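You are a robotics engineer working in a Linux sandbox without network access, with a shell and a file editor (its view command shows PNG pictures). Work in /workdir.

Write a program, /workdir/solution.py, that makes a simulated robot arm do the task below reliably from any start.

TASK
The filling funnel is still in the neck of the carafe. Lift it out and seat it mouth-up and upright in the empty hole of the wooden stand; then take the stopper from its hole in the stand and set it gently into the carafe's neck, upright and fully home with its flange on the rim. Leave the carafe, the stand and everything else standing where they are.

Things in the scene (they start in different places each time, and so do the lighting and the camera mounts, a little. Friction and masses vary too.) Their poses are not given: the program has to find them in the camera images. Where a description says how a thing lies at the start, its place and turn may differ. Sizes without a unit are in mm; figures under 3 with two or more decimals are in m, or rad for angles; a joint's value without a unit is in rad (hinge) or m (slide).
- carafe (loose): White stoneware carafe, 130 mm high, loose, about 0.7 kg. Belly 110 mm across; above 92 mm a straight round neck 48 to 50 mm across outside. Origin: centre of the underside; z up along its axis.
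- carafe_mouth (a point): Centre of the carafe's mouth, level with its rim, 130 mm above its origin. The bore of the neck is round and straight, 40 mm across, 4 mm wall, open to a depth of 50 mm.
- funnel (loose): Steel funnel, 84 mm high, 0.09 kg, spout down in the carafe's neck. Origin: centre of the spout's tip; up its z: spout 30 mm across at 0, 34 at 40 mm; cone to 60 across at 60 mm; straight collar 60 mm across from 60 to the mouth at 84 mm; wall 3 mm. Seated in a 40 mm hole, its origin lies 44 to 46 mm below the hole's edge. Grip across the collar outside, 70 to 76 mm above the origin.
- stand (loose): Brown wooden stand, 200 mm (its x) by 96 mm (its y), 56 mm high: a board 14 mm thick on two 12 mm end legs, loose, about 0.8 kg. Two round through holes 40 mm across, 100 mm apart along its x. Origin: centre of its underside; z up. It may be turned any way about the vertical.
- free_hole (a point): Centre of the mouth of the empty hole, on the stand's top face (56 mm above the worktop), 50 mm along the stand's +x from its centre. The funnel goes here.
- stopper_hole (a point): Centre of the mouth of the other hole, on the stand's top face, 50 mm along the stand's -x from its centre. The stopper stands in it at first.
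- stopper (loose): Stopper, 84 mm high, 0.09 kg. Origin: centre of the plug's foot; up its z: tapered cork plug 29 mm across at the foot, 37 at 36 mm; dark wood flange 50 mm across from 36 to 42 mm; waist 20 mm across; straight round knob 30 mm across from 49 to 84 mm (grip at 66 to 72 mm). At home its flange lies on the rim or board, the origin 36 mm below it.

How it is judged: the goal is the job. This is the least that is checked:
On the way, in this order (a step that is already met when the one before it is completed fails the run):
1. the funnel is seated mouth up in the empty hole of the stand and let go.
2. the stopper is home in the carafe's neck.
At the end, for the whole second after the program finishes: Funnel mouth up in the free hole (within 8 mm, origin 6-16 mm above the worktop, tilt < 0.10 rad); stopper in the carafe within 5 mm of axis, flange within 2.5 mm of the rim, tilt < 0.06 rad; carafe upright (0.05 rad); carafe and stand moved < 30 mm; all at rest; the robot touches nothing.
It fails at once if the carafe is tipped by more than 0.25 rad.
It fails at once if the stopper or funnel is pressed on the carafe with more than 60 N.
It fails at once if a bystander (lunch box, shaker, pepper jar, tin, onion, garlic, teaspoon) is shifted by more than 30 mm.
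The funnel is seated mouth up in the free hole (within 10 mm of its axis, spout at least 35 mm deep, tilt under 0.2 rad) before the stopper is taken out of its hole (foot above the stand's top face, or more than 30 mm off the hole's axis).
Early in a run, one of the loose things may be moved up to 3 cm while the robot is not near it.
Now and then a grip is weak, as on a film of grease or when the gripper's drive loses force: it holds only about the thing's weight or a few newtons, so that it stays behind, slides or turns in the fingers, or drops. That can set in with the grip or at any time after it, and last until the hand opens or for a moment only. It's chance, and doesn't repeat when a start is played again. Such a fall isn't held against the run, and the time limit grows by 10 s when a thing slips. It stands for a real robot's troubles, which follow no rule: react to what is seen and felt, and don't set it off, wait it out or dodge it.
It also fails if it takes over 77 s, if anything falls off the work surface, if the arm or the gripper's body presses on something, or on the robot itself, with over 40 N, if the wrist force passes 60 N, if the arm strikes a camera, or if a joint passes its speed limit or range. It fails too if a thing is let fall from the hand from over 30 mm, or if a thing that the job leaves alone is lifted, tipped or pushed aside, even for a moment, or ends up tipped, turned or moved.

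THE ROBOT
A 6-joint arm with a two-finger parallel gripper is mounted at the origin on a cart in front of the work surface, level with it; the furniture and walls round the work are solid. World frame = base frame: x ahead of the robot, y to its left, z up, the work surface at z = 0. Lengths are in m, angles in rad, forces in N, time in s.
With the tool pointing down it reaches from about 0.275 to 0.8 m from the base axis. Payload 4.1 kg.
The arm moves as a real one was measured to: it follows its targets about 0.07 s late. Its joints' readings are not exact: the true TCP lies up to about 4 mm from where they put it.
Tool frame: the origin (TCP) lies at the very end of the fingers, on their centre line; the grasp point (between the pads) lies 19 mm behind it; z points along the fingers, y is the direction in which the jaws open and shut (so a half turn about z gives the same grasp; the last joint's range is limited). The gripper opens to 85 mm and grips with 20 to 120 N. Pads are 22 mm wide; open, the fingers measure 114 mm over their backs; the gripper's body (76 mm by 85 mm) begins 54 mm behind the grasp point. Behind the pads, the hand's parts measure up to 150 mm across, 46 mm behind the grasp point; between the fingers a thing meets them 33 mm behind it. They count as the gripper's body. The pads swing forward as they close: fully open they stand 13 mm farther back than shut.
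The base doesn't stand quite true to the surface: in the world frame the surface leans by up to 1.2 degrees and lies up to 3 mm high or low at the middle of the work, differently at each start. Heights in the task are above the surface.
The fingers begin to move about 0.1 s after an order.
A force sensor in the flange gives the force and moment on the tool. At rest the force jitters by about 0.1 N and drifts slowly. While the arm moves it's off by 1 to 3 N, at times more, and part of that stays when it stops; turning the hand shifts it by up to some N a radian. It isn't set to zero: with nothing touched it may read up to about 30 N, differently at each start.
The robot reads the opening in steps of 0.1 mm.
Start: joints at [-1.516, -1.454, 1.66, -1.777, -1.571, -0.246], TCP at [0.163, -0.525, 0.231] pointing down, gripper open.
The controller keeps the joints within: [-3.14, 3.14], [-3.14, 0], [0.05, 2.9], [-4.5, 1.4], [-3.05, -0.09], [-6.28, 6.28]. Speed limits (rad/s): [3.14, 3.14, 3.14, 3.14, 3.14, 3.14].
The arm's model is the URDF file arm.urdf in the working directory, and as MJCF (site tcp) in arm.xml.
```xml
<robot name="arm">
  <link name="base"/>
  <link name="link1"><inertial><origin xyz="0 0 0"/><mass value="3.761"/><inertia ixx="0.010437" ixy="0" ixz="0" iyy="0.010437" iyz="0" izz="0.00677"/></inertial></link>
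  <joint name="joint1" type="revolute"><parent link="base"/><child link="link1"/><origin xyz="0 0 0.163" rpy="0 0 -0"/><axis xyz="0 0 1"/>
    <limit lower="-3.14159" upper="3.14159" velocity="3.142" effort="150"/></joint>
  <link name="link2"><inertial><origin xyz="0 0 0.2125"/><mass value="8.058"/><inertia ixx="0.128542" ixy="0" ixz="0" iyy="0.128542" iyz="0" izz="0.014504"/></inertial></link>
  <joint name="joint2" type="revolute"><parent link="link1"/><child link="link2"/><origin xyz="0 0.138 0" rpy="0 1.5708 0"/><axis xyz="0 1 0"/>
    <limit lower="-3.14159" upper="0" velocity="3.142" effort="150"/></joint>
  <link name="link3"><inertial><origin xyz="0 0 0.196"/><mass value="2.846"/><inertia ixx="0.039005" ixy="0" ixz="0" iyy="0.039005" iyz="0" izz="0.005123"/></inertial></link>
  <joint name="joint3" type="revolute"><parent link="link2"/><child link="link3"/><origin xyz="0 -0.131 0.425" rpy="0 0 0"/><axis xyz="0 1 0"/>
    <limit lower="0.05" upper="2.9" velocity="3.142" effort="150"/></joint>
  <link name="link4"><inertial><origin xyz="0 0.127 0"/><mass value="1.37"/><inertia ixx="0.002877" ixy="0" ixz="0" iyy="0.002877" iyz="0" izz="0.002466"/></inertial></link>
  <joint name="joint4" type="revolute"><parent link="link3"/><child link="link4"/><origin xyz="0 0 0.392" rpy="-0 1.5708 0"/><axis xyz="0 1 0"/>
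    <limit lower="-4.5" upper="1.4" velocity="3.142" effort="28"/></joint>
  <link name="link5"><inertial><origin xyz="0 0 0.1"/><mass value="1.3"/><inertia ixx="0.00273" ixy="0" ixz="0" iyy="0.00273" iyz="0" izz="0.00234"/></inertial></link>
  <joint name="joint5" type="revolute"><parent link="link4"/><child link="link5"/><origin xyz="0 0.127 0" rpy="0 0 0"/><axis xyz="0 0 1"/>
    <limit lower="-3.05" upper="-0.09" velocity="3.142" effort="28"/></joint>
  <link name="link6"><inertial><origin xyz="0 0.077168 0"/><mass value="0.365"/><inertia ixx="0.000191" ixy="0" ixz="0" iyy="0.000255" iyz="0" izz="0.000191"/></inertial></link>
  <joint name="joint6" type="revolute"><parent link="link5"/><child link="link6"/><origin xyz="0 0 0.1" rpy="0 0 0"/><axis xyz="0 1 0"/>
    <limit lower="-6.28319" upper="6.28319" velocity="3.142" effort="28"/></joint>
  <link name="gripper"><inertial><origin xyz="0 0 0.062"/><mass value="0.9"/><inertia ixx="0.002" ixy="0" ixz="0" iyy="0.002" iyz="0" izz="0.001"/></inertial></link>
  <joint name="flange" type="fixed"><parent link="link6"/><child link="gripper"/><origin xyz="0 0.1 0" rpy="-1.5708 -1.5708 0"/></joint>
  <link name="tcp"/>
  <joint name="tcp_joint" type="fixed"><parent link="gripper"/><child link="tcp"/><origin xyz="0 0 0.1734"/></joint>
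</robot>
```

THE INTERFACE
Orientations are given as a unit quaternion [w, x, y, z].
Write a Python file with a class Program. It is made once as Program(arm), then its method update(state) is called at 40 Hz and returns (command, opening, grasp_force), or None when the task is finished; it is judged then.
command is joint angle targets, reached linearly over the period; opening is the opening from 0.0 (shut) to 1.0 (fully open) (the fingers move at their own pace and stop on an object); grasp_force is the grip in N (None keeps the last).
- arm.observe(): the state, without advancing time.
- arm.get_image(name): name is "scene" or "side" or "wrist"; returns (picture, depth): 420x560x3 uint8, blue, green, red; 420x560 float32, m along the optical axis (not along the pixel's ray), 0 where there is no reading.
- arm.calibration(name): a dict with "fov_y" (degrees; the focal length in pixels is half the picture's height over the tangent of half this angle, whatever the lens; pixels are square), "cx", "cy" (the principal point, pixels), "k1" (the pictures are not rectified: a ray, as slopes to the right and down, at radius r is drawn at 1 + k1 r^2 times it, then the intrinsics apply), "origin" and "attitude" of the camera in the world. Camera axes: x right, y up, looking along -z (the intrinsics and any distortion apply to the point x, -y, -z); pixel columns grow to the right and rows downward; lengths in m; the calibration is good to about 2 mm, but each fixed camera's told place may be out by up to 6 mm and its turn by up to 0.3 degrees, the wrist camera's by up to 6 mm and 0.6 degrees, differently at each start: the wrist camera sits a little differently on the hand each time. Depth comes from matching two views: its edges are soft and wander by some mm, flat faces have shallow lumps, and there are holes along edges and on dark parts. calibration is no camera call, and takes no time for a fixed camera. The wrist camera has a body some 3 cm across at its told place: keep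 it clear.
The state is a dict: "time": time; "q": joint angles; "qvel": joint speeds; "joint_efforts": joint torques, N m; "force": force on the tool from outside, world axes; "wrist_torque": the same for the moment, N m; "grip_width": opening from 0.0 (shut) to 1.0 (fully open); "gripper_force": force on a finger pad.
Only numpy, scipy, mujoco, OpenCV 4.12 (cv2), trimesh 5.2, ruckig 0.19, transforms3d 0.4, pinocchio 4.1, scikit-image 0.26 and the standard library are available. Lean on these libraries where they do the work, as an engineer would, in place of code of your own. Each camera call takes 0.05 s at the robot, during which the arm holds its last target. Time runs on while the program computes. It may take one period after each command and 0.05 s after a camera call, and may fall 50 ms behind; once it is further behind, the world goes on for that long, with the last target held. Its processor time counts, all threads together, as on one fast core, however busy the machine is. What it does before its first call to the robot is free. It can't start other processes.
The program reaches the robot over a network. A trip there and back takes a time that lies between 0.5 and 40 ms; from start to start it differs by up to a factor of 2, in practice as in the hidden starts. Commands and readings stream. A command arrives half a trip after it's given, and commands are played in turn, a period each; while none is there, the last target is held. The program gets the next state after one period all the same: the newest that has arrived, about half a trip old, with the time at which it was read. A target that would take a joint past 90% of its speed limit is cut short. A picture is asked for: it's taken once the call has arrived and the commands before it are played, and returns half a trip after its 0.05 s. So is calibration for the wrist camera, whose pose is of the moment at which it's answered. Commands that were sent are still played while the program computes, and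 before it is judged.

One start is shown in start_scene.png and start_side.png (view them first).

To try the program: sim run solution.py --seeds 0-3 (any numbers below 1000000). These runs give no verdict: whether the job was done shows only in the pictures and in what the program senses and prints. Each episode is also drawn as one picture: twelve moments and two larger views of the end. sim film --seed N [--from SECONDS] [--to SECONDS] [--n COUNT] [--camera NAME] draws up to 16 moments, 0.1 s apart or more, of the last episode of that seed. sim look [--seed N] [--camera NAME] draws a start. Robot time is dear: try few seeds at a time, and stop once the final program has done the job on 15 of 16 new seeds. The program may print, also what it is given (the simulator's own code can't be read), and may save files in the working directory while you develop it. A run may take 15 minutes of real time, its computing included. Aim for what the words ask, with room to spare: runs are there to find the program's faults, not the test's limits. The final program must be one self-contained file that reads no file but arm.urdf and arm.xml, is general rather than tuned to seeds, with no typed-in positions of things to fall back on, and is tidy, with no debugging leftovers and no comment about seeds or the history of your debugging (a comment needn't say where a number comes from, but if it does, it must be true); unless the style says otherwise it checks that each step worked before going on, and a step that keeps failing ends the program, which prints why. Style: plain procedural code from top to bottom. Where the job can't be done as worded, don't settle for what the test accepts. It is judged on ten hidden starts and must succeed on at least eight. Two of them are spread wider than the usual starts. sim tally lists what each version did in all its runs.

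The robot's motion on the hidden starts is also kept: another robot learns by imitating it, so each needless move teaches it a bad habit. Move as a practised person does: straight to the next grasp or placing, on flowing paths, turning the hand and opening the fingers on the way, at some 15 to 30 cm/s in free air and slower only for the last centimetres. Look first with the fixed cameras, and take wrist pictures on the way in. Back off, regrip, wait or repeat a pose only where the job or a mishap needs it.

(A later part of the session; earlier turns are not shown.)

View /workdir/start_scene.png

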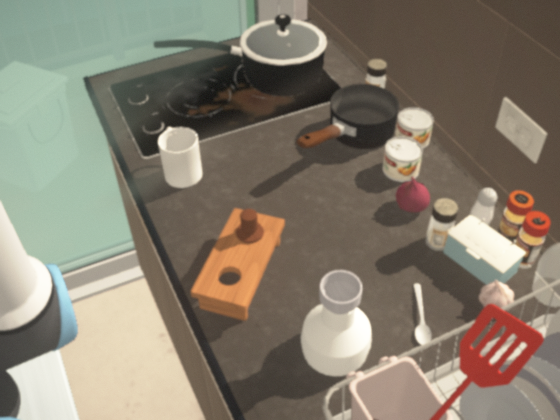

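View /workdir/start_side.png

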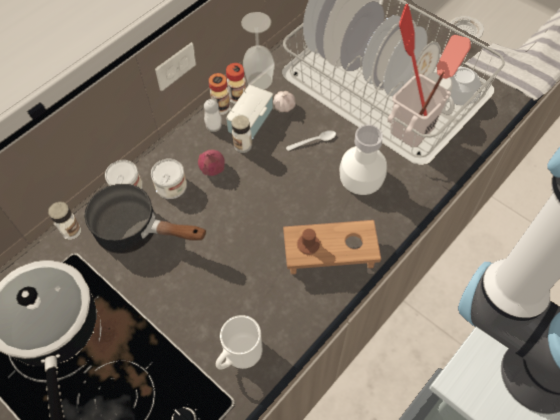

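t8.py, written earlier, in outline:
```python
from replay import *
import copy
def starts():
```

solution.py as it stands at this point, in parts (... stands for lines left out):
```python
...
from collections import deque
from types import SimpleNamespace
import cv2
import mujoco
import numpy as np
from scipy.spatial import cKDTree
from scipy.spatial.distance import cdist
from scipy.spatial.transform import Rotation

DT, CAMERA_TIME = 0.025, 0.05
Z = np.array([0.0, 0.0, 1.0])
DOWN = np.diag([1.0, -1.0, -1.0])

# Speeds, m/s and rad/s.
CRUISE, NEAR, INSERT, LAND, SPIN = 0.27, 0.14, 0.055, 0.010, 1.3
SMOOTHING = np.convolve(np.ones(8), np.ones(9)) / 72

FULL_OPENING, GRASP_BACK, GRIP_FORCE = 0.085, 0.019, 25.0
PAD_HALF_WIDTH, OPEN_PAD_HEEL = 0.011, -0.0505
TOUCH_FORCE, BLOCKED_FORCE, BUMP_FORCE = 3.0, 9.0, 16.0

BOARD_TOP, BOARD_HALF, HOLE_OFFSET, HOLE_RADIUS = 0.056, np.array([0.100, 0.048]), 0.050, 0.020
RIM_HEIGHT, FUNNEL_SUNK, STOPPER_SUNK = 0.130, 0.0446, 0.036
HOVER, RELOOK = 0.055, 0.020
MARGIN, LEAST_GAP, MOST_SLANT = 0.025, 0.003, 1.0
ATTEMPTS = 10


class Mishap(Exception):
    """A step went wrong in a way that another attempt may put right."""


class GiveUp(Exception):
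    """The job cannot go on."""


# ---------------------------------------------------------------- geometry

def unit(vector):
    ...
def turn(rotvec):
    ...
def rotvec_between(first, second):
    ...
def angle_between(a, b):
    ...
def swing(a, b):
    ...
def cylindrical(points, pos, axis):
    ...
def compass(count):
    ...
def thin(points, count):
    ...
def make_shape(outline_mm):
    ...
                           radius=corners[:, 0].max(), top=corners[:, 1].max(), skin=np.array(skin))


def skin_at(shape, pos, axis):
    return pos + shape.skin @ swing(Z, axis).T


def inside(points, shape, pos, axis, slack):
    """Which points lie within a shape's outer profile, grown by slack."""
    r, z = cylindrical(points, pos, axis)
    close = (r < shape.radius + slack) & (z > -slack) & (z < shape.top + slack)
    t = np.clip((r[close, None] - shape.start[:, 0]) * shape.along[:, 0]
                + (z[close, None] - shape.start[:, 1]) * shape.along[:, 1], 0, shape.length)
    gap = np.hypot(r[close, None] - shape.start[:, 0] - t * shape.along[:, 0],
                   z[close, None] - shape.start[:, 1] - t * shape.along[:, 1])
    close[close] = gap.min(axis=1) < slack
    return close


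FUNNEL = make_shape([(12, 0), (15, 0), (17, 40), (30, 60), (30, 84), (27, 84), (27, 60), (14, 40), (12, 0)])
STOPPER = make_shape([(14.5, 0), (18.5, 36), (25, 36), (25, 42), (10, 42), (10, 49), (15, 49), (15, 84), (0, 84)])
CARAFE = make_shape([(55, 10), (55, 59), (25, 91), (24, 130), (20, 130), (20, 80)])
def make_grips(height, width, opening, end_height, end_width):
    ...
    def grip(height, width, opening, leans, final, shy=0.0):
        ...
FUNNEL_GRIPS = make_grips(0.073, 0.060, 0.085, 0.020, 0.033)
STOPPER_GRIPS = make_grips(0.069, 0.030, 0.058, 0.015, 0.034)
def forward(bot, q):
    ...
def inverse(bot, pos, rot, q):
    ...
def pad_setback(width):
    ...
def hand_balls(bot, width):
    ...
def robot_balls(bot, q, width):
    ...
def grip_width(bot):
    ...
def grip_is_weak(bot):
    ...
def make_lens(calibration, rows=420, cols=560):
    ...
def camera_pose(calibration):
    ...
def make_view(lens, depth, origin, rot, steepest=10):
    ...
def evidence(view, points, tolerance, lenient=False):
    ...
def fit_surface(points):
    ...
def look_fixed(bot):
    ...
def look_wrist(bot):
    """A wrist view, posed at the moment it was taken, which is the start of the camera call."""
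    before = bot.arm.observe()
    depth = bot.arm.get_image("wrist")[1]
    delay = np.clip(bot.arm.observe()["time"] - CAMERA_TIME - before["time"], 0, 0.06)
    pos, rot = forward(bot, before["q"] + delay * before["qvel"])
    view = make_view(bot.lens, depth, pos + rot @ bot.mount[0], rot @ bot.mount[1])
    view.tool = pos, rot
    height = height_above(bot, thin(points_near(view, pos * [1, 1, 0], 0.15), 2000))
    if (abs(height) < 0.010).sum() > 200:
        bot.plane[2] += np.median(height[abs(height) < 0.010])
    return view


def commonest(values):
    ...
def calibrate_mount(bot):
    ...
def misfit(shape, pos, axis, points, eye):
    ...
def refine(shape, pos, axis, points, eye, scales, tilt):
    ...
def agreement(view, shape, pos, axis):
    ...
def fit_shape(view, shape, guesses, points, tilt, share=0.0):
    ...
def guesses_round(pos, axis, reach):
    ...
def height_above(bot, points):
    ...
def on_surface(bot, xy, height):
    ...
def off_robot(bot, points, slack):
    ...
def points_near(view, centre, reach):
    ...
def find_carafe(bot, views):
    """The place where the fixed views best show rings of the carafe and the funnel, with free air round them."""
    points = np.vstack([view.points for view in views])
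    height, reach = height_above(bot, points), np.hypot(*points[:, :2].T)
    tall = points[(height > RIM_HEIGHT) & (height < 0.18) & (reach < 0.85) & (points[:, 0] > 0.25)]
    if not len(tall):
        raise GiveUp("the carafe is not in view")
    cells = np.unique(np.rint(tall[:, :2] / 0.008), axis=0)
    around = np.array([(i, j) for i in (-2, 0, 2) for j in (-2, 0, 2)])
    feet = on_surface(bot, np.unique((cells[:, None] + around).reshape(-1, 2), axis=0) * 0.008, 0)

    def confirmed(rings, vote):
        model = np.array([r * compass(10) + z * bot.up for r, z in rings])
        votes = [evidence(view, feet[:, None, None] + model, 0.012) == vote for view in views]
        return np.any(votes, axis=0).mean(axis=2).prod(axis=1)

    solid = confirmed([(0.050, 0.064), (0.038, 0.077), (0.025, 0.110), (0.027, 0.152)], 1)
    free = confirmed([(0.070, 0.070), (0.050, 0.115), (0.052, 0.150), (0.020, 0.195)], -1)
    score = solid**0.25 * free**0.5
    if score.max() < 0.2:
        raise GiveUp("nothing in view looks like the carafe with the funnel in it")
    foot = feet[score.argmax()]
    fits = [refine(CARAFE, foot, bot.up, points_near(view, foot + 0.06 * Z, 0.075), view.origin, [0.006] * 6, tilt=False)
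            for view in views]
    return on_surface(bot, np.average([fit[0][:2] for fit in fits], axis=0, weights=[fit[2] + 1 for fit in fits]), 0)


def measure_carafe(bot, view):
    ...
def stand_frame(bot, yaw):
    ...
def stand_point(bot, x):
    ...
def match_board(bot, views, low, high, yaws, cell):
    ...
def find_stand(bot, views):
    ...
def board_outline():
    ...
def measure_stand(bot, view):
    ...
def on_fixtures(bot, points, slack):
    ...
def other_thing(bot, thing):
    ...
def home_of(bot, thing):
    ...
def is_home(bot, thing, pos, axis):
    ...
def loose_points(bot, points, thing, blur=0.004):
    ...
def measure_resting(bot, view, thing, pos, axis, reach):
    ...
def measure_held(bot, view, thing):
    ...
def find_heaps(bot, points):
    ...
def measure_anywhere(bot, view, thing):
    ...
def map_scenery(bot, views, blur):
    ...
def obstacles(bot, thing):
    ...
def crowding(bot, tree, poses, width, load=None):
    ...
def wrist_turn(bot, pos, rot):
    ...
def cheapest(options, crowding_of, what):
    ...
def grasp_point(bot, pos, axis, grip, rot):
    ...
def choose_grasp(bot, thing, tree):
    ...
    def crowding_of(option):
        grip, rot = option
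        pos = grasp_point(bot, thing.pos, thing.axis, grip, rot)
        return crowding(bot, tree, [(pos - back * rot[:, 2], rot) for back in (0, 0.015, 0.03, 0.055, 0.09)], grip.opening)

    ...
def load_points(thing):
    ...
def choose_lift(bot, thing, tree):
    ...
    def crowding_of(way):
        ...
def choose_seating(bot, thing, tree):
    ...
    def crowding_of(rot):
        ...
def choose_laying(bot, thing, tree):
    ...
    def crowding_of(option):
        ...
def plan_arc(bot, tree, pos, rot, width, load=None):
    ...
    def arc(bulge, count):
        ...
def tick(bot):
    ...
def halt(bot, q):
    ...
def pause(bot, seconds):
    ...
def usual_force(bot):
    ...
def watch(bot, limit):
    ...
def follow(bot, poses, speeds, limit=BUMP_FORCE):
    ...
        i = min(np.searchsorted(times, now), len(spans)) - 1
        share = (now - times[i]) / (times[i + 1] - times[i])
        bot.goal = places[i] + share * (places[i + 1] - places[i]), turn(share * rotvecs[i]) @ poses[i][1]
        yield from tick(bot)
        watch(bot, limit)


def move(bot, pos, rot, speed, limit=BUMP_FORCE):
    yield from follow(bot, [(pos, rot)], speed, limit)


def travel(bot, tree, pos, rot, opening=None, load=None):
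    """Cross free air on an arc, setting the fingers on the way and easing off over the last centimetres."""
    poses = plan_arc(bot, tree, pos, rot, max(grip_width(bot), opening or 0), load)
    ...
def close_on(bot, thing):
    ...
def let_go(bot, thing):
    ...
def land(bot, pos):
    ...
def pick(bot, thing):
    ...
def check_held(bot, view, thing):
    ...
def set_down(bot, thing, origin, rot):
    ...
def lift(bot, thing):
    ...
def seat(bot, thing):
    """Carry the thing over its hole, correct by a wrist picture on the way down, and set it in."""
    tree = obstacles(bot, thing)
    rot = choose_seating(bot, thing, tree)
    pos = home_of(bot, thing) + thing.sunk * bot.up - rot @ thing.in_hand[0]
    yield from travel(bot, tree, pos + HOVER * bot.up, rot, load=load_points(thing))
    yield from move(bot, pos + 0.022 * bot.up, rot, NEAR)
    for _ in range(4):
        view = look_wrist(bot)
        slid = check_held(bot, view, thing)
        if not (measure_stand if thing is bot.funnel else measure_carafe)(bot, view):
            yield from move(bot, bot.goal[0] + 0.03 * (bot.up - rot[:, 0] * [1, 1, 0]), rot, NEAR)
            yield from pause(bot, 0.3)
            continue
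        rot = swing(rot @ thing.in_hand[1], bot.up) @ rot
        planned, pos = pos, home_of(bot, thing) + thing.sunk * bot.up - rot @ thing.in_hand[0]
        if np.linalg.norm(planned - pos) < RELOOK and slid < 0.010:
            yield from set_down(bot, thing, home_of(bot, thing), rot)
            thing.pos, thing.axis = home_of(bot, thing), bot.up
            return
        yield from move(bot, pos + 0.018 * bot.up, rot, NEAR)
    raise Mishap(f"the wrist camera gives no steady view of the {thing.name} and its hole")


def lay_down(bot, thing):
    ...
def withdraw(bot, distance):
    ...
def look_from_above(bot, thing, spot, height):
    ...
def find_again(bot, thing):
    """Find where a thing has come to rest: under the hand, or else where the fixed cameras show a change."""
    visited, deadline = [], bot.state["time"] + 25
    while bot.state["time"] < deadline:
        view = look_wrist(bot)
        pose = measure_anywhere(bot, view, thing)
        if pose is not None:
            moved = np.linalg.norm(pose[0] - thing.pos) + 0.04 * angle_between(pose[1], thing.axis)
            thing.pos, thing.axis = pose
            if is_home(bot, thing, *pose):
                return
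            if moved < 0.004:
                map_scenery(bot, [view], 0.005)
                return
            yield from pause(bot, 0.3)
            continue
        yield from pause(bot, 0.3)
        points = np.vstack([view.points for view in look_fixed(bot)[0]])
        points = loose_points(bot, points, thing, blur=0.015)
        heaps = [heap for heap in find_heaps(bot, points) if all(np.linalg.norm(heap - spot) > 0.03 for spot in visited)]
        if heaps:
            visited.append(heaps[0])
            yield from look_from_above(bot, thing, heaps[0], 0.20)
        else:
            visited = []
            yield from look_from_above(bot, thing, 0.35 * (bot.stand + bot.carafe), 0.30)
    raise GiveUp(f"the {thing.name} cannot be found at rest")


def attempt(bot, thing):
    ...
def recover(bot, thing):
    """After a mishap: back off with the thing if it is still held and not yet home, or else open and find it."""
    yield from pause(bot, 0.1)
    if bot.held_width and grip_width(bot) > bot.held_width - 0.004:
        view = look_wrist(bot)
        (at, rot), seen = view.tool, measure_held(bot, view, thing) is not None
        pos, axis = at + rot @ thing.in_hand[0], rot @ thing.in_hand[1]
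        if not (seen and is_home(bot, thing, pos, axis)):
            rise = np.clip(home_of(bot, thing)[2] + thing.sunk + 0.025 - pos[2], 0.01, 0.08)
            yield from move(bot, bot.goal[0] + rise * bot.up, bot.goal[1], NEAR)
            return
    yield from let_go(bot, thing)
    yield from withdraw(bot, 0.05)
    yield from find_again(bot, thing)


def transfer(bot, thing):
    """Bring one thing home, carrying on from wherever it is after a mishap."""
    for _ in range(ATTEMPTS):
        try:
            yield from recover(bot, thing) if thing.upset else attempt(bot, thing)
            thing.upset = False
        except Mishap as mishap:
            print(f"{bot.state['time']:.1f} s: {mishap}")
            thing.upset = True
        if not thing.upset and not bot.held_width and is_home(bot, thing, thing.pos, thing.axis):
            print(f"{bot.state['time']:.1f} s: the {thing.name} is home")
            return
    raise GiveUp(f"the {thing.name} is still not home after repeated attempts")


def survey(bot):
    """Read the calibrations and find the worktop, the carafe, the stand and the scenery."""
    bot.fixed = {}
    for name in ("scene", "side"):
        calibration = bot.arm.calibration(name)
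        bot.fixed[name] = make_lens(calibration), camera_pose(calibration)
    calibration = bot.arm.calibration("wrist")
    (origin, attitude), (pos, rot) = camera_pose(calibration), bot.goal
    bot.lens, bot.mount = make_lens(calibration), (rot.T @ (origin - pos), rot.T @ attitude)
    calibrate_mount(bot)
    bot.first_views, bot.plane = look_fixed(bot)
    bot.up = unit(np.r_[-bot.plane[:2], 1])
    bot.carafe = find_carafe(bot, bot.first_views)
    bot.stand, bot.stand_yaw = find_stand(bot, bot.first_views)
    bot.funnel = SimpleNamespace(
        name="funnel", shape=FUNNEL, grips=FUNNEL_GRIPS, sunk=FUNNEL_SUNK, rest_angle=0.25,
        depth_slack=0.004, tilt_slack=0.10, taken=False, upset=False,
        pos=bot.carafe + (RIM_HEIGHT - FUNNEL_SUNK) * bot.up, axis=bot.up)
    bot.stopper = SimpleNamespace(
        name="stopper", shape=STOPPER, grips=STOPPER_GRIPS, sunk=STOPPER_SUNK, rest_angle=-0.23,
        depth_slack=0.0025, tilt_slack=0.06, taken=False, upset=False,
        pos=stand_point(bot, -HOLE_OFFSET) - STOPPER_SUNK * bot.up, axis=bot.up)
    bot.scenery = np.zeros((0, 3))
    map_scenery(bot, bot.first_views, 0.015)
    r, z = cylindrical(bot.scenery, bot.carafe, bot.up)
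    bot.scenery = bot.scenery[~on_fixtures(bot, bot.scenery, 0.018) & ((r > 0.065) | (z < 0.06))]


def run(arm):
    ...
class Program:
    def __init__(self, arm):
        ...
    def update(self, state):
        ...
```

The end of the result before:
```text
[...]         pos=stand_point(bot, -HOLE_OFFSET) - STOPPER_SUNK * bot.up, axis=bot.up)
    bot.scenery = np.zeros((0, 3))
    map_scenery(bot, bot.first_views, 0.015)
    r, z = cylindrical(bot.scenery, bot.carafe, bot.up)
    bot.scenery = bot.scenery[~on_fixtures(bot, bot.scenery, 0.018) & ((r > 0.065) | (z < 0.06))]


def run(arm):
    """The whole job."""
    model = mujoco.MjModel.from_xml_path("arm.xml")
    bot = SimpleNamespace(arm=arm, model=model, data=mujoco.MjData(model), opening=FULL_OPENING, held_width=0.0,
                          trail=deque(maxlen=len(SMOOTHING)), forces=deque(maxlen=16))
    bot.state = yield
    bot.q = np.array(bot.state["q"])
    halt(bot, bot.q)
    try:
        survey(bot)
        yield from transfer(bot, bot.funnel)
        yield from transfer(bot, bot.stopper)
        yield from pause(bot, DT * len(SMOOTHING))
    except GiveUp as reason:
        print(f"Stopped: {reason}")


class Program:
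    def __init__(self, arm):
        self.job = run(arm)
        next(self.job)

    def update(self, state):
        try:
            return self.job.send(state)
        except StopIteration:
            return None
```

```bash
cd /workdir; python - <<'E'
s=open('solution.py').read()
def rep(a,b):
    global s
    assert s.count(a)==1,(a,s.count(a))
    s=s.replace(a,b)
def block(a,b,new):
    global s
    i=s.index(a);j=s.index(b,i);s=s[:i]+new+s[j:]
block("DT, CAMERA_TIME","class Mishap",'''DT, CAMERA_TIME = 0.025, 0.05
Z = np.array([0.0, 0.0, 1.0])
DOWN = np.diag([1.0, -1.0, -1.0])

# The hand, in the tool frame.
FULL_OPENING, GRASP_BACK = 0.085, 0.019
PAD_HALF_WIDTH, OPEN_PAD_HEEL = 0.011, -0.0505

# The stand and the carafe, and how deep the funnel and the stopper sit in a hole.
BOARD_TOP, BOARD_HALF, HOLE_OFFSET, HOLE_RADIUS = 0.056, np.array([0.100, 0.048]), 0.050, 0.020
RIM_HEIGHT, FUNNEL_SUNK, STOPPER_SUNK = 0.130, 0.0446, 0.036

CRUISE, NEAR, INSERT, LAND = 0.27, 0.14, 0.055, 0.010  # m/s
SPIN = 1.3  # rad/s
SMOOTHING = np.convolve(np.ones(8), np.ones(9)) / 72  # weights of the recent goals
GRIP_FORCE, TOUCH_FORCE, BLOCKED_FORCE, BUMP_FORCE = 25.0, 3.0, 9.0, 16.0
HOVER = 0.055  # a carry ends with the thing's tip this far above its hole
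RELOOK = 0.020  # a correction this large is confirmed by another picture
MARGIN, LEAST_GAP = 0.025, 0.003  # clearance wanted, and clearance needed
MOST_SLANT = 1.0  # of the hand from the vertical, rad
ATTEMPTS = 10  # per thing, recoveries included


''')
rep('''def inside(points, shape, pos, axis, slack):
    """Which points lie within a shape's outer profile, grown by slack."""''','''def on_shape(points, shape, pos, axis, slack):
    """Which points lie within slack of a shape's skin."""''')
s=s.replace("~inside(","~on_shape(").replace("| inside(","| on_shape(")
rep('''    fits = [refine(CARAFE, foot, bot.up, points_near(view, foot + 0.06 * Z, 0.075), view.origin, [0.006] * 6, tilt=False)
            for view in views]''','''    fits = [refine(CARAFE, foot, bot.up, points_near(view, foot + 0.06 * Z, 0.075), view.origin, [0.006] * 6,
                   tilt=False) for view in views]''')
rep('''        return crowding(bot, tree, [(pos - back * rot[:, 2], rot) for back in (0, 0.015, 0.03, 0.055, 0.09)], grip.opening)''','''        poses = [(pos - back * rot[:, 2], rot) for back in (0, 0.015, 0.03, 0.055, 0.09)]
        return crowding(bot, tree, poses, grip.opening)''')
rep('''        points = loose_points(bot, points, thing, blur=0.015)
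        heaps = [heap for heap in find_heaps(bot, points) if all(np.linalg.norm(heap - spot) > 0.03 for spot in visited)]
''','''        heaps = find_heaps(bot, loose_points(bot, points, thing, blur=0.015))
        heaps = [heap for heap in heaps if all(np.linalg.norm(heap - spot) > 0.03 for spot in visited)]
''')
rep('''            visited = []
            yield from look_from_above(bot, thing, 0.35 * (bot.stand + bot.carafe), 0.30)''','''            visited, middle = [], (bot.stand + bot.carafe) / 2
            yield from look_from_above(bot, thing, 0.7 * middle, 0.30)''')
rep('''            yield from recover(bot, thing) if thing.upset else attempt(bot, thing)
''','''            if thing.upset:
                yield from recover(bot, thing)
            else:
                yield from attempt(bot, thing)
''')
rep('''        (at, rot), seen = view.tool, measure_held(bot, view, thing) is not None
''','''        seen = measure_held(bot, view, thing) is not None
        at, rot = view.tool
''')
rep('''def move(bot, pos, rot, speed, limit=BUMP_FORCE):
    yield from follow(bot, [(pos, rot)], speed, limit)''','''def move(bot, pos, rot, speed):
    yield from follow(bot, [(pos, rot)], speed)''')
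rep('''"""A wrist view, posed at the moment it was taken, which is the start of the camera call."""''','''"""A wrist view, posed at the start of the camera call. It also corrects the worktop's height."""''')
rep('''    r, z = cylindrical(bot.scenery, bot.carafe, bot.up)
''','''    # The stand and the carafe enter the planning as their own shapes, which the wrist pictures keep up to date.
    r, z = cylindrical(bot.scenery, bot.carafe, bot.up)
''')
rep('''        if not (measure_stand if thing is bot.funnel else measure_carafe)(bot, view):
''','''        hole_seen = measure_stand(bot, view) if thing is bot.funnel else measure_carafe(bot, view)
        if not hole_seen:
''')
open('solution.py','w').write(s)
E
awk 'length>120{print FILENAME":"FNR": "length}' solution.py; grep -n "inside(" solution.py; python t10.py | tail -16 | head -1
cat > t11.py <<'E'
from t8 import *
for tag,bot,L in starts():
    o=tag+' '+fmt(bot.mount[0])
    for th in (bot.funnel,bot.stopper):
        b=copy.copy(bot);t=copy.copy(th);setattr(b,th.name,t);tree=obstacles(b,t)
        g=on_surface(b,np.array([[x,y] for x in np.arange(.46,.7,.02) for y in np.arange(-.15,.3,.02)]),0)
        t.pos=g[tree.query(g+.03*Z)[0].argmax()]+.084*b.up;t.axis=-b.up
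        try:
            t.grip,rot=choose_grasp(b,t,tree);pos=grasp_point(b,t.pos,t.axis,t.grip,rot);t.in_hand=rot.T@(t.pos-pos),rot.T@t.axis
            b.q=inverse(b,pos,rot,b.q);b.goal=pos+.07*Z,rot;choose_laying(b,t,tree);o+=f' inverted {th.name} ok'
        except GiveUp as e: o+=f' {e}'
    print(o)
E
python t11.py
cat solution.py dev_tail.py > shift.py; cat >> shift.py <<'E'
_sv=survey
def survey(bot):
    _sv(bot);rng=np.random.default_rng()
    a,b=(.035*compass(16)[rng.integers(16)] for _ in range(2));print('shift',a*1000,b*1000)
    bot.carafe=bot.carafe+a;bot.funnel.pos=bot.funnel.pos+a;bot.stand=bot.stand+b;bot.stopper.pos=bot.stopper.pos+b;bot.stand_yaw+=.15
E
sim run shift.py --seeds 17-18
```

```text
438939 [[0.0, 0.0, 0.1], [0.0, 0.0, 0.0], [-0.0, 0.0, 0.1], [0.0, 0.0, 0.0]]
198546 [  79.9   12.1 -142.3] inverted funnel ok inverted stopper ok
328746 [  76.1   14.4 -141.3] inverted funnel ok inverted stopper ok
328796 [  72.1   11.2 -145.5] inverted funnel ok inverted stopper ok
328870 [  77.    14.9 -141.4] inverted funnel ok inverted stopper ok
328949 [  76.5   11.1 -138.4] inverted funnel ok inverted stopper ok
361887 [  76.1   10.4 -140.4] inverted funnel ok inverted stopper ok
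508294 [  79.7   16.4 -145.1] inverted funnel ok inverted stopper ok
560178 [  81.1   11.5 -144.5] inverted funnel ok inverted stopper ok
598436 [  73.6   13.1 -138.6] inverted funnel ok inverted stopper ok
626019 [  76.3   10.  -139.5] inverted funnel ok inverted stopper ok
671719 [  78.4   11.2 -140.7] inverted funnel ok inverted stopper ok
725585 [  74.6   18.  -138.4] inverted funnel ok inverted stopper ok
438939 [  78.9   13.9 -138.9] inverted funnel ok inverted stopper ok
seed 17: ran (17.58 s, 0.07 s of it while the program computed)
  peaks (forces smoothed over 0.04 s; joint_speed as a share of its limit): {'wrist_N': 4.38, 'joint_speed': 0.26}
  printed:
    shift [-24.7  24.7   0. ] [24.7 24.7  0. ]
    9.7 s: the funnel is home
    15.8 s: the stopper is home
    log 1799223678142
seed 18: ran (16.41 s, 0.07 s of it while the program computed)
  peaks (forces smoothed over 0.04 s; joint_speed as a share of its limit): {'wrist_N': 4.54, 'joint_speed': 0.2}
  printed:
    shift [ -0. -35.   0.] [13.4 32.3  0. ]
    8.8 s: the funnel is home
    14.7 s: the stopper is home
    log 1799223678143
seed 17 drawn, picture: /workdir/pics/film_28_17.png
seed 18 drawn, picture: /workdir/pics/film_28_18.png
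2 run
```

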